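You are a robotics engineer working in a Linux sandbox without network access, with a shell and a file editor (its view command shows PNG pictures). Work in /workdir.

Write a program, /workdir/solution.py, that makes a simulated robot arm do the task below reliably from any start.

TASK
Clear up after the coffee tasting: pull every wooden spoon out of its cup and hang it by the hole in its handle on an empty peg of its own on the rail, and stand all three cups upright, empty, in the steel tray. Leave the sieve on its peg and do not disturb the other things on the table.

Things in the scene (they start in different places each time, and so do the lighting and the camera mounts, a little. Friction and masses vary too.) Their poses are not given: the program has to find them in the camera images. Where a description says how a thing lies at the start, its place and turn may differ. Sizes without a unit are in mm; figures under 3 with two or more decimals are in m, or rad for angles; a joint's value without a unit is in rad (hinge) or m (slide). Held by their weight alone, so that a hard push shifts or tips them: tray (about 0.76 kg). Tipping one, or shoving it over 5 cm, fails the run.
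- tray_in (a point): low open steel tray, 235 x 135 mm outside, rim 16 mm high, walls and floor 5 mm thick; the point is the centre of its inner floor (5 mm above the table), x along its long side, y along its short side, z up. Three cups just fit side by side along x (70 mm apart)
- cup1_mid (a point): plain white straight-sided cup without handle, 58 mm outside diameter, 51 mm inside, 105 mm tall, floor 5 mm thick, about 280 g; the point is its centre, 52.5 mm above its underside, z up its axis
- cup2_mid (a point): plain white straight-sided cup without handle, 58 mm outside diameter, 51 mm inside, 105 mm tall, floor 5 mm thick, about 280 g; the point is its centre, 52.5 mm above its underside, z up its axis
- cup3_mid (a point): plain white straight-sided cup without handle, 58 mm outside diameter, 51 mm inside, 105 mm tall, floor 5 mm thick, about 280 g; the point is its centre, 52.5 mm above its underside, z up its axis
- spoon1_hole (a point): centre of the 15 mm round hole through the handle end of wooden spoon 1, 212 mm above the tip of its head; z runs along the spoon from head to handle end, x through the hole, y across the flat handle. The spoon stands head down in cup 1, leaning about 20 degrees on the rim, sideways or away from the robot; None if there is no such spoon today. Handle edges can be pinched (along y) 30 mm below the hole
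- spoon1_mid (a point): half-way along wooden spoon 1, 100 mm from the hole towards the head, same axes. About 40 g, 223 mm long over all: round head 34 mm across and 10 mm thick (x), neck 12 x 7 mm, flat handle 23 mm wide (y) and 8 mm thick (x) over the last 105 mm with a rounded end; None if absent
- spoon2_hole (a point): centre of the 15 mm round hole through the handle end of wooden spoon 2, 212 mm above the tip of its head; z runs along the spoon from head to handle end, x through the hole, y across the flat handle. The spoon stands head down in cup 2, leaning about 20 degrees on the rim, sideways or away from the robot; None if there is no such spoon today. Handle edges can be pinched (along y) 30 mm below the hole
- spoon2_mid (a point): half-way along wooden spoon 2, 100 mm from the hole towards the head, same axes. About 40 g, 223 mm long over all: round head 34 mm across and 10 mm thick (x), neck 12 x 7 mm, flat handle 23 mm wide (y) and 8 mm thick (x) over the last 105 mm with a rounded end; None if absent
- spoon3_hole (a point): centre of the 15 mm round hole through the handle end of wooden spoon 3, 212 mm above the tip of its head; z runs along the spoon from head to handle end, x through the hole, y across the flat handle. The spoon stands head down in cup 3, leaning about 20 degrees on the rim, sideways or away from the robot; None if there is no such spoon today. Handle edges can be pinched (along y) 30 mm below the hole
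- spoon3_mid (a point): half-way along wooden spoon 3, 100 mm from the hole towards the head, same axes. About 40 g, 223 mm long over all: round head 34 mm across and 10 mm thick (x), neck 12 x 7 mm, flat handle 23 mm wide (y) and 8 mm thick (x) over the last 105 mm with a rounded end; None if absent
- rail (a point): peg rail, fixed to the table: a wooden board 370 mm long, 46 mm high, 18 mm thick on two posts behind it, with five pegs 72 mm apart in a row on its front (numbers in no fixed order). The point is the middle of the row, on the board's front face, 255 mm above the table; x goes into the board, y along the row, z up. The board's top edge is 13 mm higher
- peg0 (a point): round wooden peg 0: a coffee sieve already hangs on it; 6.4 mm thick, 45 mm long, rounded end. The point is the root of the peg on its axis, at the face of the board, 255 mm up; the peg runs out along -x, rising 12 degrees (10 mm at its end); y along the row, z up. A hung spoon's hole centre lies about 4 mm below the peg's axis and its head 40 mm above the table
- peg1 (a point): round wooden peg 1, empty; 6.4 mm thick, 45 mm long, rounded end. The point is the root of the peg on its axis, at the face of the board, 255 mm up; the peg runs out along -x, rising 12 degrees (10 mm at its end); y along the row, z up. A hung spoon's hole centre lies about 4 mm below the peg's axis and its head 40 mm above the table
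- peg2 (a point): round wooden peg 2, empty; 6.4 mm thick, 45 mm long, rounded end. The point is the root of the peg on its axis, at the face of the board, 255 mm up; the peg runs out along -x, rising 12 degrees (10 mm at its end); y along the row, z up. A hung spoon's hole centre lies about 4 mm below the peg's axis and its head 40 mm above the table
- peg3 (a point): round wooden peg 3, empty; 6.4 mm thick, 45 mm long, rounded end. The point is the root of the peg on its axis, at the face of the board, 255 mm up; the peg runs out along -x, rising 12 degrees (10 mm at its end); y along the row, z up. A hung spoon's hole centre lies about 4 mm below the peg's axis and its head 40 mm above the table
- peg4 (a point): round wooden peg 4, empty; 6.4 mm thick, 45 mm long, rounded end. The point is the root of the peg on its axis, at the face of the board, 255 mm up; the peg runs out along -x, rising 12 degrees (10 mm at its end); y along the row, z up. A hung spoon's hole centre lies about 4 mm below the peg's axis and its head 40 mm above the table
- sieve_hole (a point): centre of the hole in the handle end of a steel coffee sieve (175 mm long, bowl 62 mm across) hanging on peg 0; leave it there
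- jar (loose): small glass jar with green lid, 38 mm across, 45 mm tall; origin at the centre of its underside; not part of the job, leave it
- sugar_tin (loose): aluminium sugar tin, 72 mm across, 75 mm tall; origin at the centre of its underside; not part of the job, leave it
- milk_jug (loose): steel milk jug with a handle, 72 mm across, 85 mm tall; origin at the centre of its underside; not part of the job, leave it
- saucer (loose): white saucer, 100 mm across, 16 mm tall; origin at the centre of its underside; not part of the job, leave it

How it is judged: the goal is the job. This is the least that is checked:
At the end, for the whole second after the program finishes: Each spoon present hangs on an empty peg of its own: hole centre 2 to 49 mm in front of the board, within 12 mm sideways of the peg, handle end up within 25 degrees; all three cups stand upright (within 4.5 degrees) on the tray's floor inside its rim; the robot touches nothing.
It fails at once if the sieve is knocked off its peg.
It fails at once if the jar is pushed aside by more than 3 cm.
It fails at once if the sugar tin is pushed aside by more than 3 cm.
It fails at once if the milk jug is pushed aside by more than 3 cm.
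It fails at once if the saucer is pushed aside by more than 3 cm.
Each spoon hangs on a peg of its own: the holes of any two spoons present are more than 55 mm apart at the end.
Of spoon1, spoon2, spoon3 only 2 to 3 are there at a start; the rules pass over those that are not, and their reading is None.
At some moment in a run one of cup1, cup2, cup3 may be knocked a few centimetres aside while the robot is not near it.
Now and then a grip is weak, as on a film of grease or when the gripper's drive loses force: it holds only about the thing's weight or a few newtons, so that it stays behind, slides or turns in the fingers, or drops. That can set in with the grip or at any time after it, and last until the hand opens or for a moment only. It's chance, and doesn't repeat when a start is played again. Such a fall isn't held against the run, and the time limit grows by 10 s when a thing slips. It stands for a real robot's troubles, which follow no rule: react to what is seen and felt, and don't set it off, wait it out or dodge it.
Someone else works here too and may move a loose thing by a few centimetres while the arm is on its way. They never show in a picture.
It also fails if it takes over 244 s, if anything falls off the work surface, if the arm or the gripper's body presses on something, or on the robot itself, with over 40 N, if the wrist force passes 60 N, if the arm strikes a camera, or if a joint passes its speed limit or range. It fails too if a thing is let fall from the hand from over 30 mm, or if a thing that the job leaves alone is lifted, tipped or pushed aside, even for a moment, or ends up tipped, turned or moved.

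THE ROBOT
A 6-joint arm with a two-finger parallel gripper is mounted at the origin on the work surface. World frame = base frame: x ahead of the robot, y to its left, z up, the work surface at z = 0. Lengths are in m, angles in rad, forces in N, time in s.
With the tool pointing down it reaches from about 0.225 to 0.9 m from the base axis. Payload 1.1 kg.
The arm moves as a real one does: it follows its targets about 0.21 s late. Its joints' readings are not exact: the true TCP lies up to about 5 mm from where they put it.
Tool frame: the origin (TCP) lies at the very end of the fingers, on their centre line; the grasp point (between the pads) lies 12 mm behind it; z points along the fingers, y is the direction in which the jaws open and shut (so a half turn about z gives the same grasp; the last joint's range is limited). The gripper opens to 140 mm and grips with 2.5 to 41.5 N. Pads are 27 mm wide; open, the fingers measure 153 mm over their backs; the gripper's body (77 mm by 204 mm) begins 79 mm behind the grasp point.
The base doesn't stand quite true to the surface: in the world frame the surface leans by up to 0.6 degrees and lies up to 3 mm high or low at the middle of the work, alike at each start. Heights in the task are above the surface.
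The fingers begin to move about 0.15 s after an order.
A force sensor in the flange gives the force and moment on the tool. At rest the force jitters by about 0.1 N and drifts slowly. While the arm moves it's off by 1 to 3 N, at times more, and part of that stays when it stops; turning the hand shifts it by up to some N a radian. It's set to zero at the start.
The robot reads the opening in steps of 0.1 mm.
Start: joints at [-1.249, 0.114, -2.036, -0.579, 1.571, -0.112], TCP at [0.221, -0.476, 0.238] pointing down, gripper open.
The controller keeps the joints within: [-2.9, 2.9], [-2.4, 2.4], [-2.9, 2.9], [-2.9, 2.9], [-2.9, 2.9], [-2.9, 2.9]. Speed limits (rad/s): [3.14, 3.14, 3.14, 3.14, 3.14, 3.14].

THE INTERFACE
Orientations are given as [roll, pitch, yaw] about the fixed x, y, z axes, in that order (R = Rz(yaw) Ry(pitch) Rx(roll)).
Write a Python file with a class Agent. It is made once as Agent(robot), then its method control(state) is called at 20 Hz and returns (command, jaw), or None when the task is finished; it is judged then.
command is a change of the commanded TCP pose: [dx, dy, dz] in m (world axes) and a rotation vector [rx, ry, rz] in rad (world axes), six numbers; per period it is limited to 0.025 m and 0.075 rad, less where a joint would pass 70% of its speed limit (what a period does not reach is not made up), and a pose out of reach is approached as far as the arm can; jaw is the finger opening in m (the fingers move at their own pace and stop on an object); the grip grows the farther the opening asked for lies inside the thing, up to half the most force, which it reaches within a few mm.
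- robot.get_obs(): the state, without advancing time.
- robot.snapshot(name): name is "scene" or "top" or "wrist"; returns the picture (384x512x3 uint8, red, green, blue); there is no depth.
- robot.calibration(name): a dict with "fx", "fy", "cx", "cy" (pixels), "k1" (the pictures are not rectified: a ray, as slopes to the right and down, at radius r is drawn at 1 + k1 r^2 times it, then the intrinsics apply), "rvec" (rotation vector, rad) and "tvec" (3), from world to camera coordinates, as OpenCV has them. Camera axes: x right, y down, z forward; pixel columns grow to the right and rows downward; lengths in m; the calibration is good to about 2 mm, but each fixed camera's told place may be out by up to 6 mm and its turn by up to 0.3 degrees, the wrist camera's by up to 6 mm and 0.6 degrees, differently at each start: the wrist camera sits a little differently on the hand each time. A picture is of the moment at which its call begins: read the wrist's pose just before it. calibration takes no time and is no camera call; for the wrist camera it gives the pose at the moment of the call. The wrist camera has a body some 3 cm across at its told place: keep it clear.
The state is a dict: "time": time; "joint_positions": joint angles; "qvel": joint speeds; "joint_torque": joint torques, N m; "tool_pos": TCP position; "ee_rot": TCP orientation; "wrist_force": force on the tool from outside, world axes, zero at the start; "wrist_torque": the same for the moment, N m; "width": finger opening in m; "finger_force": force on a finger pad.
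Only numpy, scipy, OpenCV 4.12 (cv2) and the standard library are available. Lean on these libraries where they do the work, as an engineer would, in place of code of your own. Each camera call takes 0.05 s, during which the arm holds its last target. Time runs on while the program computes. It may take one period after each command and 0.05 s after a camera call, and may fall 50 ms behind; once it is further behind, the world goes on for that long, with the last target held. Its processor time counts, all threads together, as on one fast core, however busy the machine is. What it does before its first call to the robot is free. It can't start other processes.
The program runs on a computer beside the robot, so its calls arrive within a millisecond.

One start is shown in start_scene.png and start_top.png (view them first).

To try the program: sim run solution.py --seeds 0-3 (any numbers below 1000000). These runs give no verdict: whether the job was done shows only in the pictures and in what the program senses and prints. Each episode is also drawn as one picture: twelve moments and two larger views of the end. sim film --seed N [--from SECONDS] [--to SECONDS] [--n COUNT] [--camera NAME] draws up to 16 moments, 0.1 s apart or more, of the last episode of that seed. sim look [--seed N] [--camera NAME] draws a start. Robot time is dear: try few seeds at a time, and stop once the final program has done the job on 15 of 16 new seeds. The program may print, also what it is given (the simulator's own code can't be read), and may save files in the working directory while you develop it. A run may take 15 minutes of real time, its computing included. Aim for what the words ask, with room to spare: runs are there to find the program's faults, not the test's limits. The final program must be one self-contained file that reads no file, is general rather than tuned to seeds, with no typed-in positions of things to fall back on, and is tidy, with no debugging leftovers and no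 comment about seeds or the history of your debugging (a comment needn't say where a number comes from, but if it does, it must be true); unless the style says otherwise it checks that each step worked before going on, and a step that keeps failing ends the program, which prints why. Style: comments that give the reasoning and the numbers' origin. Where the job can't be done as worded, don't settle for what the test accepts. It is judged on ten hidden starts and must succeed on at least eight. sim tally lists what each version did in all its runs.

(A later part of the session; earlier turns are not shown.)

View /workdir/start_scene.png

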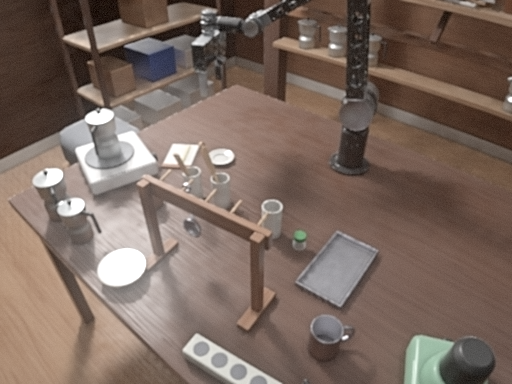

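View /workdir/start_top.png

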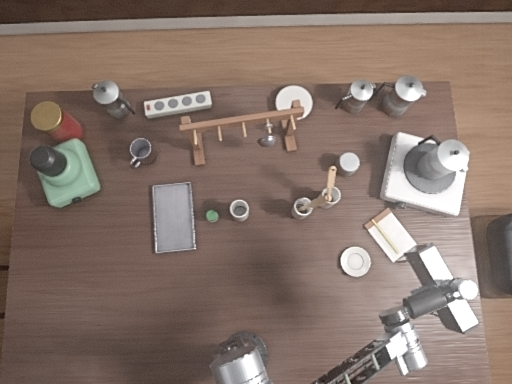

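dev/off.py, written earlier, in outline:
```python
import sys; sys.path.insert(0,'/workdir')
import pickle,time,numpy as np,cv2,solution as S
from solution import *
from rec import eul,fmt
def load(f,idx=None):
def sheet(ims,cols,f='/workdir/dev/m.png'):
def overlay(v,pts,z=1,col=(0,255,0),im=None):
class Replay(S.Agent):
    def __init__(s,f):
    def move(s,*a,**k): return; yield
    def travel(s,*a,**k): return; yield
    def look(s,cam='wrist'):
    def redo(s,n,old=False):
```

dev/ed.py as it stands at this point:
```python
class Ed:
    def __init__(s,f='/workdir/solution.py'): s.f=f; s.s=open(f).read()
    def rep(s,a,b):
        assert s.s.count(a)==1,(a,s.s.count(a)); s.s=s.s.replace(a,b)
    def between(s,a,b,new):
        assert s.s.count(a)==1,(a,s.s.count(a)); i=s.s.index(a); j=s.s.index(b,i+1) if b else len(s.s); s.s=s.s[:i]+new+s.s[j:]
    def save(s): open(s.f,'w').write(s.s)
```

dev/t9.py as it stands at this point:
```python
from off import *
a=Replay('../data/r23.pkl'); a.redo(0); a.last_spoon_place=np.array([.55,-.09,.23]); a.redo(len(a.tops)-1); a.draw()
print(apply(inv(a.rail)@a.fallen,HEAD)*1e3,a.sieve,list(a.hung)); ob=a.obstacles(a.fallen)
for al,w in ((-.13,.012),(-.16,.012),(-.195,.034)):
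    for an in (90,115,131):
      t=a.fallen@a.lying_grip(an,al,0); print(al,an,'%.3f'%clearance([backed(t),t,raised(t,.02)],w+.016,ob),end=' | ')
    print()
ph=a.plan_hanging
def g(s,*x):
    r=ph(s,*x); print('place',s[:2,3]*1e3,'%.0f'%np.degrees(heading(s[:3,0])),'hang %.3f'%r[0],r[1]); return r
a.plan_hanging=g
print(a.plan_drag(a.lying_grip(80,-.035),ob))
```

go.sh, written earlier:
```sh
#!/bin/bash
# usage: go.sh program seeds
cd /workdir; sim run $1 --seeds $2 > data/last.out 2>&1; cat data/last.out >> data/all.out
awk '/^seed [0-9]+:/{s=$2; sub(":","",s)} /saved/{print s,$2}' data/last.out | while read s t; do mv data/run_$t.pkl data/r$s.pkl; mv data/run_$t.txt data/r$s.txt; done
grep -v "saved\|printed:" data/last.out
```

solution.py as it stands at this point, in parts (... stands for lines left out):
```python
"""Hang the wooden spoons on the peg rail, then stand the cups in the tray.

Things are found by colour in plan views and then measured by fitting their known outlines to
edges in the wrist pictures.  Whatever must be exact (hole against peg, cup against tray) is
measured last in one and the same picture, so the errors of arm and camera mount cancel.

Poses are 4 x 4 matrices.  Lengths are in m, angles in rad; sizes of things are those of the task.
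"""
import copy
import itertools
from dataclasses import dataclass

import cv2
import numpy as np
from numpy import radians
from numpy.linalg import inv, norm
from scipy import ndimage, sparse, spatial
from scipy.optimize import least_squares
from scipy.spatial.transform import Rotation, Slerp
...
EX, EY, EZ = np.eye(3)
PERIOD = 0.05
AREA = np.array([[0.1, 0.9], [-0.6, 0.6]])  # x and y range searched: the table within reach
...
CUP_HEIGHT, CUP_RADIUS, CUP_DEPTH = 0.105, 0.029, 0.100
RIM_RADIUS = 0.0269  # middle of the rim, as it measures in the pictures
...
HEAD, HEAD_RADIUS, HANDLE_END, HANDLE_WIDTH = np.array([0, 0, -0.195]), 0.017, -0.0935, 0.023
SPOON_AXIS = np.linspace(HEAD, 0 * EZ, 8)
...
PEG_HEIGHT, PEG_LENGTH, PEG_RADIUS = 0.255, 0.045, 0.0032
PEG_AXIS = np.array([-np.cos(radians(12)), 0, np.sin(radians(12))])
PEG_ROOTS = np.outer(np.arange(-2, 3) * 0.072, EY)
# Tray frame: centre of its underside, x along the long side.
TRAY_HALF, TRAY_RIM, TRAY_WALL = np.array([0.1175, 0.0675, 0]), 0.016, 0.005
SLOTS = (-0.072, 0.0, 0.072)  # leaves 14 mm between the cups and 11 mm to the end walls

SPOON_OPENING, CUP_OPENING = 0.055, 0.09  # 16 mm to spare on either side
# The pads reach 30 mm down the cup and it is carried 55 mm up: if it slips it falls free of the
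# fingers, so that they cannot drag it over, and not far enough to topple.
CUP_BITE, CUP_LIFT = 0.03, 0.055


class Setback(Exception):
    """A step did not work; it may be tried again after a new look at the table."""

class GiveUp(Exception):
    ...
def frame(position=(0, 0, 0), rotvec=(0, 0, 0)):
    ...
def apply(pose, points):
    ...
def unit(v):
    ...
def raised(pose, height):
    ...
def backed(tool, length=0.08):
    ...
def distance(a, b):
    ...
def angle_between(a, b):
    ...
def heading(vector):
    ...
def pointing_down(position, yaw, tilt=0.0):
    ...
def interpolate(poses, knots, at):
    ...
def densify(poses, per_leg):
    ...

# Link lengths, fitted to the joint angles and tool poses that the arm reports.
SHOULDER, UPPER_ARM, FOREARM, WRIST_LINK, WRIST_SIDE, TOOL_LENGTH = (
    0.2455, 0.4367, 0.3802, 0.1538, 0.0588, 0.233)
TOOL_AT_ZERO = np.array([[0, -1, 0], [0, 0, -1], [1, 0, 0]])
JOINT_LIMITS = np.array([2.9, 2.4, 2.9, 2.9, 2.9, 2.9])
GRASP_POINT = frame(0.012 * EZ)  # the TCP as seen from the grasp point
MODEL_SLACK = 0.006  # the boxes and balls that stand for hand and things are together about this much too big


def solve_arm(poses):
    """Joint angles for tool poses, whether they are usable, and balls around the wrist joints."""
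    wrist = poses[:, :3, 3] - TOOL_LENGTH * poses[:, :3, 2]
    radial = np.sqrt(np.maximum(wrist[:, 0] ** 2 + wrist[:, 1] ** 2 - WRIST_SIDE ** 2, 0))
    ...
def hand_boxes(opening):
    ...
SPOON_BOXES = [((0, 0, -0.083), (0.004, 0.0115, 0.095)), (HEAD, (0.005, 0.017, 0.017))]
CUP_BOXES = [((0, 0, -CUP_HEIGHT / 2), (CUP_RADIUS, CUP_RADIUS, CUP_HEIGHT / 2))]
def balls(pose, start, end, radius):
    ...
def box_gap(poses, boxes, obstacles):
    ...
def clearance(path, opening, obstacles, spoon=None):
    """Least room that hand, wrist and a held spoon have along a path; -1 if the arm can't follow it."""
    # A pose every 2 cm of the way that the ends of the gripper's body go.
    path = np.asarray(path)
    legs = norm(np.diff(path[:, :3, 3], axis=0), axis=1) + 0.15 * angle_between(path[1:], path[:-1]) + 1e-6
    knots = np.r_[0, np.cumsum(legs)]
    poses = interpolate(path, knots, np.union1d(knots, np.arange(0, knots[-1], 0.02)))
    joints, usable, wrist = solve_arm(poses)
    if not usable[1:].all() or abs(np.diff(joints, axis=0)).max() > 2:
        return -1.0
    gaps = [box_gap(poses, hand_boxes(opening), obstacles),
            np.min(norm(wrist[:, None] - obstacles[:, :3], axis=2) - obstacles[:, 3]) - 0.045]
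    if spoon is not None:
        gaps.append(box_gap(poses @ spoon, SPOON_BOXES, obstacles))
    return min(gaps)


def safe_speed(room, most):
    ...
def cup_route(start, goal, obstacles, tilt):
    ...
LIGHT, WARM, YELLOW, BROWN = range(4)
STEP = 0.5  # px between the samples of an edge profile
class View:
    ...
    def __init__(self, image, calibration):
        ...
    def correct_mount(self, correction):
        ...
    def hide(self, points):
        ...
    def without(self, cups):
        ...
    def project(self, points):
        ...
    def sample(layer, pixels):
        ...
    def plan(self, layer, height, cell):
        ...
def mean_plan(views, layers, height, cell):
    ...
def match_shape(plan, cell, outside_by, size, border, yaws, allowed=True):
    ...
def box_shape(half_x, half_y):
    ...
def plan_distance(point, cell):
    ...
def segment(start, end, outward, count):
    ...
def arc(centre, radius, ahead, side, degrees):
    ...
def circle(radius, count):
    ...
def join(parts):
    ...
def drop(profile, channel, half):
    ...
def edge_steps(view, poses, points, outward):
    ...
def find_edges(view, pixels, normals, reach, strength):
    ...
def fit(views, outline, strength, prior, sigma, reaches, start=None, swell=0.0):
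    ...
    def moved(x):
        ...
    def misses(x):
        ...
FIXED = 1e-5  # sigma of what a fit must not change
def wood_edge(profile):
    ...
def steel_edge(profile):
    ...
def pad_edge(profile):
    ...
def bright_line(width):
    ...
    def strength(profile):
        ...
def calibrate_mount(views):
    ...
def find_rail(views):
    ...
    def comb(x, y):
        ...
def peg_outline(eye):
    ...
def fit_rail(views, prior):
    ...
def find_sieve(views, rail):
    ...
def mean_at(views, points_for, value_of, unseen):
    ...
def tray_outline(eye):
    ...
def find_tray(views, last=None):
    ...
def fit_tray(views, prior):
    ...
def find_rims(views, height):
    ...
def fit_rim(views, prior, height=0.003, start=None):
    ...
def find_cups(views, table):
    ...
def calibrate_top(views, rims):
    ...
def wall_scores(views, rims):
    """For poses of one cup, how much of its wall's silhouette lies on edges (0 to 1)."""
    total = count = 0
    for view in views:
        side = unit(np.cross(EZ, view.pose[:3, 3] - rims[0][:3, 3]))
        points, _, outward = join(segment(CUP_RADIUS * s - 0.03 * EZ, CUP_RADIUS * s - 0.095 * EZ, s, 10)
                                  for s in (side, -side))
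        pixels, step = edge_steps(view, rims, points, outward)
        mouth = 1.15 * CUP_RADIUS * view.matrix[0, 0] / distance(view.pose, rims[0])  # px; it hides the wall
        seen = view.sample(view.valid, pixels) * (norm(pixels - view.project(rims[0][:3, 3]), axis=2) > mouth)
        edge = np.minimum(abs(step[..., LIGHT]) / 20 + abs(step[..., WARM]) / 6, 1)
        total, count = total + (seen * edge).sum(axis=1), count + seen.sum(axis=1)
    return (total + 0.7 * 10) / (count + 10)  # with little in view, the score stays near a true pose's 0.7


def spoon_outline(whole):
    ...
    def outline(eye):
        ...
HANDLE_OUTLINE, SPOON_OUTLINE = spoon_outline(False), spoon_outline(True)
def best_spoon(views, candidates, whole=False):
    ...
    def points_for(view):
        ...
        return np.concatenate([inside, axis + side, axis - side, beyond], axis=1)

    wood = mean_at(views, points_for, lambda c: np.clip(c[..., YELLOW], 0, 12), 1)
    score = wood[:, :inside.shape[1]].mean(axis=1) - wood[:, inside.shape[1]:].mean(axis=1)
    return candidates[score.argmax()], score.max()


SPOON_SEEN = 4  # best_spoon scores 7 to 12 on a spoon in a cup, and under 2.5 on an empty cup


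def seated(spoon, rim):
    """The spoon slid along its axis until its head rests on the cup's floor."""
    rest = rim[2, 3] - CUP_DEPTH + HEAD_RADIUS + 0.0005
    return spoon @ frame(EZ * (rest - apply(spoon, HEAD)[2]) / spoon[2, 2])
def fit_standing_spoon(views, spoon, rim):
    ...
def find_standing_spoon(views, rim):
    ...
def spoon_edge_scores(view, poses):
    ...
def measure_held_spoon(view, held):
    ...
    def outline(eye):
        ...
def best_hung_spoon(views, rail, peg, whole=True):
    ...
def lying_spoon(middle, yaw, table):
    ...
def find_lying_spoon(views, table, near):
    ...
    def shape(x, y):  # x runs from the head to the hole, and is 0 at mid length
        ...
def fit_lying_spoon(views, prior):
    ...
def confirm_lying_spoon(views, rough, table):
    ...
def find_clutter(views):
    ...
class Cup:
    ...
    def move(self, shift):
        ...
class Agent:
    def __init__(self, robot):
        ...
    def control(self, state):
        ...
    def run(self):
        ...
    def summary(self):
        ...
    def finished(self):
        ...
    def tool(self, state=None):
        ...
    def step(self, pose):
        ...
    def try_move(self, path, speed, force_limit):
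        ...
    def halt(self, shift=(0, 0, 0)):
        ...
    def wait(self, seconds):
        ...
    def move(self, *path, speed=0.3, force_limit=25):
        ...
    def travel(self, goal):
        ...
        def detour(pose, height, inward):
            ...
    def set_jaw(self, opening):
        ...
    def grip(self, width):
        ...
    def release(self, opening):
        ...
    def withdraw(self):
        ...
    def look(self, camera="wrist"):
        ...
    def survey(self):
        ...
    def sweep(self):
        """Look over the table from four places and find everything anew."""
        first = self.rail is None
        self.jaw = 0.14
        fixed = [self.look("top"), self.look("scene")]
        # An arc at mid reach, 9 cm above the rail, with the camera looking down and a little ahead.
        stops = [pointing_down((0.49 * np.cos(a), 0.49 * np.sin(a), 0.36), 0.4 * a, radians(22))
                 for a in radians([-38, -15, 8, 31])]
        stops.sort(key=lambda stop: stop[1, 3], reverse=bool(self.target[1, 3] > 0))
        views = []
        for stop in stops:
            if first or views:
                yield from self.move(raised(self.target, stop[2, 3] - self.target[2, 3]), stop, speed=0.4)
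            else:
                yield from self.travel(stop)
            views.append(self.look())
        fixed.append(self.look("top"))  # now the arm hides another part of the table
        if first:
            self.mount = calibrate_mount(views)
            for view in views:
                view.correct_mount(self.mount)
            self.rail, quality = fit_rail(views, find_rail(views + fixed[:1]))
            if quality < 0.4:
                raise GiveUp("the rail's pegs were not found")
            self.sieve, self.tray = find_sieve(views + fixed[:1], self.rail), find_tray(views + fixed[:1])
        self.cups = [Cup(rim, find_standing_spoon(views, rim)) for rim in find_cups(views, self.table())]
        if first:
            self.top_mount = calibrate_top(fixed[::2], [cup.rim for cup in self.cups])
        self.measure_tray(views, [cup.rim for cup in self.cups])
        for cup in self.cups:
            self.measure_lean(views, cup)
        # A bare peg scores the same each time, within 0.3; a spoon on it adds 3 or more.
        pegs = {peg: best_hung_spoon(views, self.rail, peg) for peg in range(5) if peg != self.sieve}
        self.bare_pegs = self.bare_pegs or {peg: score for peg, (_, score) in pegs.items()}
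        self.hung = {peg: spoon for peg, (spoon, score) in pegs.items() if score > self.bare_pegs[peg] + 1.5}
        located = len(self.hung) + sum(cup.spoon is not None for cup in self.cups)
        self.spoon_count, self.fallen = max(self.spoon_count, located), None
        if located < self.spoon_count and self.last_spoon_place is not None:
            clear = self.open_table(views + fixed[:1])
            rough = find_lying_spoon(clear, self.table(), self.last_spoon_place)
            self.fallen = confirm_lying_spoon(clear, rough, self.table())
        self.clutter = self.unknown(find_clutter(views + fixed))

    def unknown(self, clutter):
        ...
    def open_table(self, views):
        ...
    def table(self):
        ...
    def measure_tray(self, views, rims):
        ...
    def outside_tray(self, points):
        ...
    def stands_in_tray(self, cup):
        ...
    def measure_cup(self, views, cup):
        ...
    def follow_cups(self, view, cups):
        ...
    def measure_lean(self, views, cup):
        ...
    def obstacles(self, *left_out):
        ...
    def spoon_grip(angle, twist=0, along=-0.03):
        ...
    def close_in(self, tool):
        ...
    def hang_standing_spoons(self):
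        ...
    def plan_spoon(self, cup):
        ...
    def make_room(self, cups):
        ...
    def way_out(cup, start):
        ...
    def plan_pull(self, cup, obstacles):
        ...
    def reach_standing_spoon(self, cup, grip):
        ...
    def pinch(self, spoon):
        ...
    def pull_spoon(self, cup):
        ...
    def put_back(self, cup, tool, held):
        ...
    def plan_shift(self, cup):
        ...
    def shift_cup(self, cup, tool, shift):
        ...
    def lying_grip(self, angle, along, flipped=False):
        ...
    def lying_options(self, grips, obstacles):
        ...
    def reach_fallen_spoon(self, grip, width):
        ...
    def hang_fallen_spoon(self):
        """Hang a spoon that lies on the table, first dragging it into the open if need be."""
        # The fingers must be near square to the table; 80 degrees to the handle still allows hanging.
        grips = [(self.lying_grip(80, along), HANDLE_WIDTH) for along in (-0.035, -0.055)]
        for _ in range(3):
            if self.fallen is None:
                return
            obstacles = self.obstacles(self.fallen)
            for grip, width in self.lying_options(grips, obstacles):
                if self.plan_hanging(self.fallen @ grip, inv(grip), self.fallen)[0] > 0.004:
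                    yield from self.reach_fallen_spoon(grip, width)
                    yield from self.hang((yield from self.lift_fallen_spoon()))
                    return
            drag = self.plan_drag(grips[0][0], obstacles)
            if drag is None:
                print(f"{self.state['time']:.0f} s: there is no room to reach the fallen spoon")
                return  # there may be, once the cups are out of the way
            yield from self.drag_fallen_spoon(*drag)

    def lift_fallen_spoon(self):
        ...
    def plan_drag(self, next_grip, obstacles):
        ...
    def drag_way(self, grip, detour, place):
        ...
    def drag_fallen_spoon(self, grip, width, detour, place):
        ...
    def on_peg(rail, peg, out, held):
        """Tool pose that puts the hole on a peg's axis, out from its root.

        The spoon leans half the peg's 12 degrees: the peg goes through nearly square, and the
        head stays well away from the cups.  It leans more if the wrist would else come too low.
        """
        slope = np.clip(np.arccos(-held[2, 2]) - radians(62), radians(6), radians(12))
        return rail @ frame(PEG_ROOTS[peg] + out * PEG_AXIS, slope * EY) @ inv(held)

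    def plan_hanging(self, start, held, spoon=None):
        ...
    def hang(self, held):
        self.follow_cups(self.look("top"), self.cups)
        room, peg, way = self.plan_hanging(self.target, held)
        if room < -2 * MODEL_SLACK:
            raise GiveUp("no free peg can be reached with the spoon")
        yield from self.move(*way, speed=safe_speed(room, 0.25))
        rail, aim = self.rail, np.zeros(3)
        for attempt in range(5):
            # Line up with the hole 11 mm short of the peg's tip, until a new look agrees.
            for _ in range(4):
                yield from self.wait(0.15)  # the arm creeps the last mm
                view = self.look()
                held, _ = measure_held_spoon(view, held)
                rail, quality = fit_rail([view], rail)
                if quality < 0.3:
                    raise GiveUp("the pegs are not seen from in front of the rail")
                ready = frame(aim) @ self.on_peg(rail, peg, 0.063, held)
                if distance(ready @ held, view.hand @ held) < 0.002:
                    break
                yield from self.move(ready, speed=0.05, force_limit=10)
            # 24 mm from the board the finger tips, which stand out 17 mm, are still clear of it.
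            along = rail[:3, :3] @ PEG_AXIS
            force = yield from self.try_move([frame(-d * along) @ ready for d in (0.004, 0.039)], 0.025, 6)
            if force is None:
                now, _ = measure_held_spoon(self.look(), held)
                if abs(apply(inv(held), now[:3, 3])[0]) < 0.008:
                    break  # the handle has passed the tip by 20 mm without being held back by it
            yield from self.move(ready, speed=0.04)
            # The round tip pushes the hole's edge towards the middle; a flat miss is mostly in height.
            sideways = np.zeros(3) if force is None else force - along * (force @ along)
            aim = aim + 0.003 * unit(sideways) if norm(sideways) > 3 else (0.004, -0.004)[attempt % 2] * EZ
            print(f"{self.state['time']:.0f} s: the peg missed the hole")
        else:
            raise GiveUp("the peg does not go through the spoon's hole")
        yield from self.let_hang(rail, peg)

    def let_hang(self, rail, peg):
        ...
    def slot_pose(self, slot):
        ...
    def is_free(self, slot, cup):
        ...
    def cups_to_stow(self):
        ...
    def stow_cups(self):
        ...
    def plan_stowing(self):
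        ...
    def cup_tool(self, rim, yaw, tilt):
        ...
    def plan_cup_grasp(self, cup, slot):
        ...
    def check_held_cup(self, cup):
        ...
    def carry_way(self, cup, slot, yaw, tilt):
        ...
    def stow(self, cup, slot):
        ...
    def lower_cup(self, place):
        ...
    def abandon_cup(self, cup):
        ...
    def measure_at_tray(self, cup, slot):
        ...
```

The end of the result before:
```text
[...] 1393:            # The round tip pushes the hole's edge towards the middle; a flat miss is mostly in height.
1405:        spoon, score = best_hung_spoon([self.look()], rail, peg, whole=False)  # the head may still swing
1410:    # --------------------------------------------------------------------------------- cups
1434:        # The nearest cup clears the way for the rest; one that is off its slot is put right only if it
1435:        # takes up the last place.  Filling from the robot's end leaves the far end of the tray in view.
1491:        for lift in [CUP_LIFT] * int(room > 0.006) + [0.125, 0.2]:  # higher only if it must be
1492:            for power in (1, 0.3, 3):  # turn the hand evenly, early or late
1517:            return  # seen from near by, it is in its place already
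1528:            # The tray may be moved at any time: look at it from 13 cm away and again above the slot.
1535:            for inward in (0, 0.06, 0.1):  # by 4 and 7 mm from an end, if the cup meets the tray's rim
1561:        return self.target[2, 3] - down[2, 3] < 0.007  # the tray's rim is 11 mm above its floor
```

```bash
cd /workdir/dev; cat > t15.py <<'E'
from off import *
a=Replay('../data/r23.pkl'); a.redo(0); print(fmt(a.rail))
for an in (80,75,70,65):
  g=a.lying_grip(an,-.035); held=inv(g)
  for peg in range(5):
    P=np.array([raised(a.on_peg(a.rail,peg,.078,held),.08)]+[a.on_peg(a.rail,peg,o,held) for o in (.078,.063,.024)]); j,u,w=solve_arm(P)
    print(an,peg,u,j[1].round(2),'housing',(w[1+4]*1e3).round(),'tilt %.0f'%np.degrees(np.arccos(-P[1][2,2])))
E
python3 t15.py
```

```text
[632.  -30.2 251.6] [-0.2 -0.  -6.7]
80 0 [ True  True  True  True] [-0.6  0.8 -2.4 -2.8  2.  -0.2] housing [ 239. -144.  179.] tilt 68
80 1 [ True False  True  True] [-0.4  0.8 -2.5 -2.9  1.8 -0.1] housing [254. -90. 177.] tilt 68
80 2 [ True False  True  True] [-0.2  0.8 -2.5 -2.9  1.6 -0. ] housing [270. -34. 176.] tilt 68
80 3 [ True  True  True  True] [ 0.1  0.8 -2.4 -2.8  1.4  0.1] housing [288.  25. 176.] tilt 68
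80 4 [ True  True  True  True] [ 0.2  0.8 -2.3 -2.7  1.2  0.1] housing [305.  86. 177.] tilt 68
75 0 [ True  True  True  True] [-0.6  0.7 -2.5 -2.6  2.  -0.2] housing [ 235. -139.  203.] tilt 63
75 1 [ True  True  True  True] [-0.4  0.7 -2.5 -2.7  1.8 -0.1] housing [249. -87. 200.] tilt 63
75 2 [ True  True  True  True] [-0.2  0.7 -2.5 -2.7  1.6 -0. ] housing [265. -33. 199.] tilt 63
75 3 [ True  True  True  True] [ 0.1  0.7 -2.4 -2.7  1.4  0.1] housing [283.  24. 199.] tilt 63
75 4 [ True  True  True  True] [ 0.2  0.7 -2.4 -2.6  1.2  0.2] housing [299.  83. 201.] tilt 63
70 0 [ True  True  True  True] [-0.6  0.7 -2.5 -2.6  2.  -0.2] housing [ 236. -138.  206.] tilt 62
70 1 [ True  True  True  True] [-0.4  0.7 -2.5 -2.7  1.8 -0.1] housing [250. -86. 204.] tilt 62
70 2 [ True  True  True  True] [-0.2  0.7 -2.5 -2.7  1.6 -0. ] housing [266. -33. 203.] tilt 62
70 3 [ True  True  True  True] [ 0.1  0.7 -2.4 -2.6  1.4  0.1] housing [283.  23. 203.] tilt 62
70 4 [ True  True  True  True] [ 0.2  0.7 -2.4 -2.5  1.3  0.2] housing [300.  82. 204.] tilt 62
65 0 [ True  True  True  True] [-0.6  0.6 -2.5 -2.5  1.9 -0.2] housing [ 237. -136.  220.] tilt 59
65 1 [ True  True  True  True] [-0.4  0.6 -2.5 -2.6  1.8 -0.1] housing [250. -85. 218.] tilt 59
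65 2 [ True  True  True  True] [-0.2  0.6 -2.5 -2.6  1.6 -0. ] housing [266. -32. 216.] tilt 59
65 3 [ True  True  True  True] [ 0.   0.6 -2.4 -2.5  1.4  0.1] housing [282.  23. 216.] tilt 59
65 4 [ True  True  True  True] [ 0.2  0.6 -2.4 -2.5  1.3  0.2] housing [299.  80. 218.] tilt 59
```

```bash
cd /workdir && python3 - <<'E'
import sys,re; sys.path.insert(0,'dev')
from ed import Ed
e=Ed()
e.rep('''        # The fingers must be near square to the table; 80 degrees to the handle still allows hanging.
        grips = [(self.lying_grip(80, along)''','''        # The fingers must be near square to the table, but at over 75 degrees to the handle the
        # fourth joint comes to its limit when hanging.
        grips = [(self.lying_grip(75, along)''')
e.rep("It leans more if the wrist would else come too low.","It leans more if the wrist would else bend too far.")
e.rep("MODEL_SLACK = 0.006  # the boxes and balls that stand for hand and things are together about this much too big","MODEL_SLACK = 0.006  # the shapes below are drawn generously; this much overlap is risked if nothing else works")
e.rep('''# The pads reach 30 mm down the cup and it is carried 55 mm up: if it slips it falls free of the
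# fingers, so that they cannot drag it over, and not far enough to topple.''','''# The pads reach 30 mm down the cup and it is carried 55 mm up, over the tray's rim and the jar: if
# it slips it falls free of the fingers, so that they cannot drag it over, and only a short way.''')
e.rep("# An arc at mid reach, 9 cm above the rail,","# An arc at mid reach, about 9 cm above the rail,")
e.rep("# A bare peg scores the same each time, within 0.3; a spoon on it adds 3 or more.","# A bare peg scores about the same each time; a spoon on it adds about 3 to 8.")
e.rep("# best_spoon scores 7 to 12 on a spoon in a cup, and under 2.5 on an empty cup","# best_spoon scores about 7 to 12 on a spoon in a cup, and 0 to 2.5 on an empty cup")
e.rep("# with little in view, the score stays near a true pose's 0.7","# with little in view, all poses score alike")
e.rep("# the handle has passed the tip by 20 mm without being held back by it","# the handle has gone well past the tip without being held back by it")
e.rep("# Line up with the hole 11 mm short of the peg's tip, until a new look agrees.","# Line up with the handle about 11 mm short of the peg's tip, until a new look agrees.")
e.rep("# The round tip pushes the hole's edge towards the middle; a flat miss is mostly in height.","# The round tip pushes the hole towards the peg's axis.  Without that hint, try higher and\n            # lower, as the picture tells height least well.")
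e.rep('''Whatever must be exact (hole against peg, cup against tray) is
measured last in one and the same picture, so the errors of arm and camera mount cancel.''','''Whatever must be exact (hole against peg, cup against tray) is
measured last in one and the same picture, so the errors of arm and camera mount mostly cancel.
Moves are checked against a model of boxes and balls, and stop on an unexpected force.  A step that
fails is followed by a new survey of the table, from which the job is taken up again.''')
e.rep("Lengths are in m, angles in rad; sizes of things are those of the task.","Lengths are in m, angles in rad; sizes of things are those of the task\nunless a comment says otherwise.")
e.save()
E
awk 'length>120{print FNR": "$0}' solution.py; cd dev; sed -i 's/lying_grip(80/lying_grip(75/' t9.py; python3 t9.py | tail -8; cd ..; dev/go.sh dev/drop.py 23,28,29
```

```text
place [ 426.8 -153. ] -112 hang 0.025 1
(array([[-0.7, -0. ,  0.8, -0. ],
       [ 0.5, -0.8,  0.4,  0. ],
       [ 0.6,  0.6,  0.5, -0.2],
       [ 0. ,  0. ,  0. ,  1. ]]), 0.034, array([-0.1,  0. ,  0. ]), array([[-0. ,  0.9, -0.4,  0.4],
       [-0. , -0.4, -0.9, -0.2],
       [-1. ,  0. ,  0. ,  0. ],
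       [ 0. ,  0. ,  0. ,  1. ]]))
seed 23: ran (151.82 s, 9.68 s of it while the program computed)
  peaks (forces smoothed over 0.04 s; joint_speed as a share of its limit): {'wrist_N': 16.64, 'joint_speed': 0.53}; upsets: ['cup3 knocked at 32.6 s', 'tray was moved 27 mm at 33.6 s']
    5.4 #6 survey: sieve 3 hung [] cups [([519, 46, 103], -4), ([490, -285, 103], 2), ([494, -176, 102], -23)] clutter 960 in tray [] fallen None
    15.9 #12 LET GO at [563.3 -22.  296.5] [179.7 -49.7  -4.5]
    16.1 #12 FORCE DROP 4.5 s after grip, z 252
    16 s: the thing slipped out of the fingers
    23.4 #19 survey: sieve 3 hung [] cups [([490, -285, 103], None), ([519, 46, 103], -4), ([494, -176, 102], -23)] clutter 964 in tray [] fallen ('[ 733.4 -131.2    1. ] [-143.6   89.4 -176.2]', -32)
    23 s: there is no room to reach the fallen spoon
    41.6 #26 FOLLOW [ 494.3 -176.2] -> [ 466. -214.] top
    72.2 #42 SHIFT
    114.6 #67 survey: sieve 3 hung [0, 4] cups [([627, 300, 106], None), ([482, 316, 107], None), ([555, 307, 106], None)] clutter 973 in tray [[73.0, -1.0, 106.0], [-72.0, -1.0, 108.0], [0.0, -1.0, 107.0]] fallen ('[ 733.  -129.5   12.7] [ -1.4  85.8 -33.7]', -32)
    114.6 #67 DRAG
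    149.7 #86 survey: sieve 3 hung [0, 1, 4] cups [([627, 300, 106], None), ([482, 316, 107], None), ([555, 307, 106], None)] clutter 998 in tray [[73.0, -0.0, 106.0], [-72.0, -0.0, 107.0], [1.0, -1.0, 106.0]] fallen None
    Done after 150 s: 3 of 3 spoons hang, 3 cups stand, 3 of them in the tray.
seed 28: ran (151.78 s, 14.08 s of it while the program computed)
  peaks (forces smoothed over 0.04 s; joint_speed as a share of its limit): {'wrist_N': 21.41, 'joint_speed': 0.54}; upsets: ['cup2 knocked at 26.9 s']
    5.4 #6 survey: sieve 1 hung [] cups [([434, -145, 103], 76), ([437, -334, 103], 23), ([504, -84, 102], 80)] clutter 969 in tray [] fallen None
    14.9 #12 LET GO at [ 563.2 -167.9  304. ] [179.3 -47.   -1.9]
    15.0 #12 FORCE DROP 3.2 s after grip, z 271
    15 s: the thing slipped out of the fingers
    22.2 #19 survey: sieve 1 hung [] cups [([434, -145, 103], 76), ([437, -334, 103], None), ([504, -84, 102], 80)] clutter 981 in tray [] fallen ('[ 667.5 -314.7    1.7] [158.2  89.6 123.5]', -34)
    22 s: there is no room to reach the fallen spoon
    22.2 #20 FOLLOW [ 436.6 -333.8] -> [ 408. -366.] top
    58.7 #41 ROOM 2 most 0.40
    113.2 #65 survey: sieve 1 hung [0, 3] cups [([495, 290, 106], None), ([566, 280, 106], None), ([638, 270, 106], None)] clutter 995 in tray [[-72.0, -0.0, 107.0], [0.0, 0.0, 107.0], [74.0, 1.0, 107.0]] fallen ('[ 668.1 -315.1    1.5] [-172.    89.4  153.5]', -34)
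    113.2 #65 DRAG
    149.7 #84 survey: sieve 1 hung [0, 2, 3] cups [([494, 290, 106], None), ([566, 280, 106], None), ([638, 270, 106], None)] clutter 983 in tray [[-71.0, -0.0, 106.0], [0.0, 0.0, 106.0], [74.0, 1.0, 107.0]] fallen None
    Done after 150 s: 3 of 3 spoons hang, 3 cups stand, 3 of them in the tray.
seed 29: ran (134.73 s, 8.43 s of it while the program computed)
  peaks (forces smoothed over 0.04 s; joint_speed as a share of its limit): {'wrist_N': 21.6, 'joint_speed': 0.53}; upsets: ['cup2 knocked at 20.5 s']
    5.5 #6 survey: sieve 1 hung [] cups [([424, -312, 104], 20), ([429, -110, 102], None), ([484, -8, 103], 3)] clutter 1055 in tray [] fallen None
    16.2 #13 LET GO at [ 558.2 -153.7  228.6] [-180.   -48.     0.9]
    16.4 #14 FORCE DROP 4.8 s after grip, z 229
    17 s: the thing slipped out of the fingers
    23.7 #21 survey: sieve 1 hung [] cups [([429, -110, 102], None), ([483, -8, 103], 2), ([424, -313, 104], None)] clutter 1031 in tray [] fallen ('[ 673.3 -295.     1.2] [107.2  89.7  69.8]', -37)
    23.7 #21 DRAG
    49.9 #28 FOLLOW [ 423.5 -312.6] -> [ 424. -348.] top
    92.0 #46 SHIFT
    99.9 #48 ROOM -1000 most 0.40
    132.7 #71 survey: sieve 1 hung [0, 2] cups [([593, 317, 106], None), ([451, 342, 107], None), ([520, 329, 106], None)] clutter 1048 in tray [[73.0, 2.0, 107.0], [-72.0, 1.0, 107.0], [-1.0, 1.0, 107.0]] fallen None
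    Done after 133 s: 2 of 2 spoons hang, 3 cups stand, 3 of them in the tray.
seed 23 drawn, picture: /workdir/pics/film_67_23.png
seed 28 drawn, picture: /workdir/pics/film_67_28.png
seed 29 drawn, picture: /workdir/pics/film_67_29.png
3 run
```

```bash
cd /workdir/dev; awk '$1>98 && $1<108' ../data/r29.txt | cut -c1-110 | head -20; awk '$1>56 && $1<66' ../data/r28.txt | cut -c1-110 | head; python3 - <<'E'
from off import *
for k,t0,t1 in ((29,99,105.5),(28,58,64)):
  L=pickle.load(open(f'../data/r{k}.pkl','rb'))[1]
  for s in L[::8]:
    if t0<s['time']<t1:
        T=S.Agent.tool(None,s); j,u,w=solve_arm(T[None]); print('%.1f'%s['time'],fmt(T),np.round(s['joint_positions'],2).tolist(),u,(w[1]*1e3).round())
E
```

```text
98.2 #47 move v 0.012 lim 6 maxF 11.5 stop [-1.9  0.8  7.1] err [ 0.9 -0.2 -0.9] ff 20.8 w 56.4
99.9 #47 move v 0.12 lim 25 maxF 1.9 stop None err [ 1.4 -0.1 -0.7] ff 0.0 w 90.0
99.9 #48 ROOM -1000 most 0.40
102.7 #48 move v 0.08 lim 25 maxF 4.6 stop None err [ 0.2  0.2 -1.1] ff 0.0 w 55.0
103.8 #49 move v 0.2 lim 25 maxF 1.5 stop None err [0.8 0.8 1. ] ff 0.0 w 55.0
103.8 #50 fit_rim [442.4  -6.8 103.2] [-0. -0. -0.] q 0.79
103.8 #50 best_spoon [503.6  -6.8 201.5] [-0. 22. -0.] q 11.30
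103.8 #50 fit_standing_spoon [502.2  -3.2 202. ] [-2.4 21.4 -2.7] q 0.96
103.8 #50 fit_rim [442.4  -6.8 103.4] [-0. -0. -0.] q 0.84
103.8 #50 fit_standing_spoon [502.5  -3.1 201.9] [-3.1 21.6 -4.4] q 0.92
105.3 #50 move v 0.1 lim 10 maxF 2.6 stop None err [ 0.1 -0.   0.7] ff 0.0 w 55.0
107.6 #51 move v 0.1 lim 12 maxF 2.5 stop None err [ 0.7  0.1 -1.1] ff 20.7 w 22.9
107.6 #52 held spoon [ 23.    0.4 -28. ] [-176.3  -54.8   -4.5] q 0.00
107.6 #53 ROOM 17 most 0.25
56.6 #37 move v 0.025 lim 6 maxF 1.2 stop None err [-0.1 -0.7  0.8] ff 20.7 w 23.2
56.6 #38 held spoon [ 27.1   0.9 -20.9] [-135.7  -58.7  -47.7] q 0.00
57.2 #38 move v 0.015 lim 4 maxF 1.0 stop None err [ 0.2 -0.7  0.7] ff 20.7 w 23.2
58.7 #38 move v 0.12 lim 25 maxF 1.6 stop None err [ 1.4 -1.2  0.3] ff 0.0 w 45.1
58.7 #39 best_spoon [637.5  49.6 253.9] [-0.5 -0.  -7.9] q 7.27
58.7 #41 ROOM 2 most 0.40
62.2 #41 move v 0.08 lim 25 maxF 3.7 stop None err [-0.  -0.1  0.7] ff 0.0 w 90.0
62.2 #42 fit_rim [502.5 -83.3 101.8] [ 0. -0.  0.] q 0.96
62.2 #42 best_spoon [ 541.  -130.8  200.1] [  0.  22. -51.] q 3.09
63.5 #42 move v 0.08 lim 9 maxF 1.7 stop None err [ 0.3 -0.8  1.6] ff 0.0 w 90.0
99.0 [448.   -8.6  62.3] [-179.8  -38.4  -21.1] [-0.05, 0.98, -2.64, -2.69, 1.38, 0.25] [ True] [188.   0. 152.]
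99.4 [424.8   0.6  95. ] [-179.8  -38.5  -21.1] [-0.02, 0.88, -2.73, -2.68, 1.36, 0.27] [ True] [165.   6. 185.]
99.8 [406.4   7.6 120. ] [-179.8  -38.5  -21.1] [0.0, 0.78, -2.79, -2.65, 1.35, 0.29] [ True] [147.  10. 211.]
100.3 [406.6  10.9 127.4] [-179.8  -38.   -19.6] [-0.0, 0.73, -2.8, -2.59, 1.37, 0.27] [False] [147.  10. 220.]
100.7 [412.9  19.  155.7] [-179.4  -37.   -14.5] [-0.03, 0.52, -2.8, -2.38, 1.44, 0.18] [ True] [152.   6. 251.]
101.1 [420.1  27.7 184.9] [-178.8  -35.9   -9.2] [-0.05, 0.3, -2.77, -2.12, 1.53, 0.09] [ True] [157.   2. 283.]
101.5 [427.3  36.5 214.1] [-178.2  -34.9   -3.9] [-0.07, 0.11, -2.72, -1.87, 1.6, -0.0] [ True] [165.  -2. 317.]
101.9 [434.5  45.2 243.3] [-177.4  -33.9    1.3] [-0.09, -0.04, -2.66, -1.64, 1.68, -0.09] [ True] [173.  -6. 352.]
102.3 [441.8  53.8 272.6] [-176.5  -33.     6.5] [-0.11, -0.14, -2.59, -1.43, 1.75, -0.19] [ True] [182.  -9. 387.]
102.7 [444.8  55.9 282.1] [-176.2  -32.8    8. ] [-0.11, -0.17, -2.56, -1.37, 1.77, -0.21] [ True] [186. -11. 398.]
103.2 [450.   34.  266.9] [-176.3  -33.     8.2] [-0.18, -0.11, -2.58, -1.43, 1.81, -0.27] [ True] [188. -24. 384.]
103.6 [457.2  -9.9 231.4] [-176.2  -32.7    7.9] [-0.3, 0.02, -2.6, -1.55, 1.87, -0.38] [ True] [192. -49. 353.]
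104.1 [458.6 -13.5 229.1] [-176.7  -33.     7.4] [-0.3, 0.03, -2.6, -1.58, 1.85, -0.37] [ True] [192. -50. 349.]
104.5 [468.5  -4.1 209.1] [178.2 -33.    0.7] [-0.17, 0.17, -2.61, -1.78, 1.64, -0.15] [ True] [206. -25. 321.]
104.9 [487.4  -3.6 179.6] [176.7 -33.3  -1.3] [-0.13, 0.33, -2.58, -1.92, 1.57, -0.09] [ True] [226. -19. 289.]
105.3 [498.   -4.8 164.7] [176.6 -33.4  -1.4] [-0.13, 0.4, -2.56, -1.98, 1.57, -0.09] [ True] [237. -20. 274.]
58.3 [615.1  63.7 240.5] [172.3 -62.6 -22.7] [0.25, 0.67, -2.19, -2.23, 0.88, 0.37] [ True] [362. 102. 223.]
58.7 [594.4  76.3 252.7] [172.2 -62.5 -22.7] [0.29, 0.62, -2.24, -2.2, 0.85, 0.4] [ True] [342. 111. 237.]
59.4 [587.4  66.7 245.1] [171.1 -59.  -19. ] [0.25, 0.58, -2.28, -2.18, 0.93, 0.36] [ True] [330.  94. 245.]
59.8 [575.   43.3 228.6] [170.2 -51.5 -13. ] [0.15, 0.52, -2.35, -2.12, 1.11, 0.26] [ True] [312.  58. 259.]
60.2 [562.1  19.8 211.5] [170.6 -43.9  -7.9] [0.05, 0.45, -2.4, -2.02, 1.28, 0.14] [ True] [298.  25. 274.]
60.6 [549.2  -3.7 194.3] [171.8 -36.3  -3.2] [-0.05, 0.39, -2.42, -1.88, 1.43, 0.0] [ True] [288.  -5. 289.]
61.0 [535.3 -27.  176.2] [173.7 -28.6   1.3] [-0.15, 0.34, -2.42, -1.7, 1.54, -0.15] [ True] [284. -32. 304.]
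61.4 [522.4 -50.4 159.1] [176.1 -21.3   5.8] [-0.23, 0.3, -2.4, -1.5, 1.62, -0.31] [ True] [286. -58. 320.]
61.8 [509.6 -73.7 142.1] [178.9 -14.2  10.3] [-0.3, 0.28, -2.35, -1.29, 1.67, -0.47] [ True] [295. -82. 333.]
62.2 [506.5 -81.2 137.6] [180.  -12.2  11.8] [-0.32, 0.28, -2.33, -1.23, 1.68, -0.52] [ True] [300. -89. 337.]
62.6 [506.1 -83.1 123.9] [180.  -12.2  11.8] [-0.33, 0.32, -2.34, -1.27, 1.68, -0.52] [ True] [299. -91. 324.]
63.0 [505.3 -83.5  93.4] [180.  -12.1  11.8] [-0.33, 0.41, -2.36, -1.38, 1.68, -0.52] [ True] [299. -91. 293.]
63.4 [505.1 -83.5  73.7] [-180.   -12.1   11.8] [-0.33, 0.47, -2.37, -1.44, 1.68, -0.52] [ True] [298. -91. 274.]
63.8 [505.3 -83.4  73.1] [180.  -12.2  11.8] [-0.33, 0.47, -2.37, -1.45, 1.68, -0.52] [ True] [298. -91. 273.]
```

```bash
cd /workdir && python3 - <<'E'
import sys,re; sys.path.insert(0,'dev')
from ed import Ed
e=Ed()
e.rep('''    if not usable[1:].all() or abs(np.diff(joints, axis=0)).max() > 2:
        return -1.0
''','''    followable = usable[1:].all() and abs(np.diff(joints, axis=0)).max() < 2  # no joint flips round
''')
e.rep("    return min(gaps)\n","    return min(gaps) if followable else min(gaps) - 1\n")
e.rep("along a path; -1 if the arm can't follow it.","along a path; 1 m less if the arm can't follow it.")
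e.rep("and 0 to 2.5 on an empty cup","and 0 to 3 on an empty cup")
e.save()
E
awk 'length>120{print FNR": "$0}' solution.py; grep -n -i "seed\|debug\|open(" solution.py; md5sum solution.py; cp solution.py dev/final1.py; sim run solution.py --seeds 100-103 2>&1 | tee -a data/final.out; sim run solution.py --seeds 104-107 2>&1 | tee -a data/final.out
```

```text
b5984c0f3ca379b25b692e91520da833  solution.py
seed 100: ran (89.47 s, 4.87 s of it while the program computed)
  peaks (forces smoothed over 0.04 s; joint_speed as a share of its limit): {'wrist_N': 8.7, 'joint_speed': 0.52}; upsets: ['cup3 knocked at 7.1 s']
  printed:
    Done after 88 s: 2 of 2 spoons hang, 3 cups stand, 3 of them in the tray.
seed 101: ran (102.37 s, 5.12 s of it while the program computed)
  peaks (forces smoothed over 0.04 s; joint_speed as a share of its limit): {'wrist_N': 7.47, 'joint_speed': 0.52}; upsets: ['cup1 knocked at 26.4 s']
  printed:
    Done after 101 s: 3 of 3 spoons hang, 3 cups stand, 3 of them in the tray.
seed 102: ran (106.07 s, 6.72 s of it while the program computed)
  peaks (forces smoothed over 0.04 s; joint_speed as a share of its limit): {'wrist_N': 7.62, 'joint_speed': 0.53}; upsets: ['cup2 knocked at 9.4 s', 'tray was moved 26 mm at 32.9 s']
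  printed:
    Done after 104 s: 2 of 2 spoons hang, 3 cups stand, 3 of them in the tray.
seed 103: ran (101.22 s, 4.72 s of it while the program computed)
  peaks (forces smoothed over 0.04 s; joint_speed as a share of its limit): {'wrist_N': 8.5, 'joint_speed': 0.53}; upsets: ['cup2 knocked at 20.3 s', 'tray was moved 18 mm at 55.9 s']
  printed:
    Done after 100 s: 3 of 3 spoons hang, 3 cups stand, 3 of them in the tray.
seed 100 drawn, picture: /workdir/pics/film_71_100.png
seed 101 drawn, picture: /workdir/pics/film_71_101.png
seed 102 drawn, picture: /workdir/pics/film_71_102.png
seed 103 drawn, picture: /workdir/pics/film_71_103.png
4 run
seed 104: ran (85.55 s, 4.25 s of it while the program computed)
  peaks (forces smoothed over 0.04 s; joint_speed as a share of its limit): {'wrist_N': 7.79, 'joint_speed': 0.32}; upsets: ['cup1 knocked at 25.7 s']
  printed:
    Done after 84 s: 2 of 2 spoons hang, 3 cups stand, 3 of them in the tray.
seed 105: ran (105.51 s, 5.41 s of it while the program computed)
  peaks (forces smoothed over 0.04 s; joint_speed as a share of its limit): {'wrist_N': 6.86, 'joint_speed': 0.51}; upsets: ['cup2 knocked at 25.3 s', 'tray was moved 29 mm at 57.2 s']
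  printed:
    Done after 104 s: 3 of 3 spoons hang, 3 cups stand, 3 of them in the tray.
seed 106: ran (101.14 s, 5.29 s of it while the program computed)
  peaks (forces smoothed over 0.04 s; joint_speed as a share of its limit): {'wrist_N': 7.74, 'joint_speed': 0.53}; upsets: ['cup1 knocked at 40.0 s']
  printed:
    Done after 99 s: 3 of 3 spoons hang, 3 cups stand, 3 of them in the tray.
seed 107: ran (84.48 s, 4.47 s of it while the program computed)
  peaks (forces smoothed over 0.04 s; joint_speed as a share of its limit): {'wrist_N': 7.88, 'joint_speed': 0.4}; upsets: ['cup2 knocked at 44.5 s']
  printed:
    Done after 83 s: 2 of 2 spoons hang, 3 cups stand, 3 of them in the tray.
seed 104 drawn, picture: /workdir/pics/film_75_104.png
seed 105 drawn, picture: /workdir/pics/film_75_105.png
seed 106 drawn, picture: /workdir/pics/film_75_106.png
seed 107 drawn, picture: /workdir/pics/film_75_107.png
4 run
```

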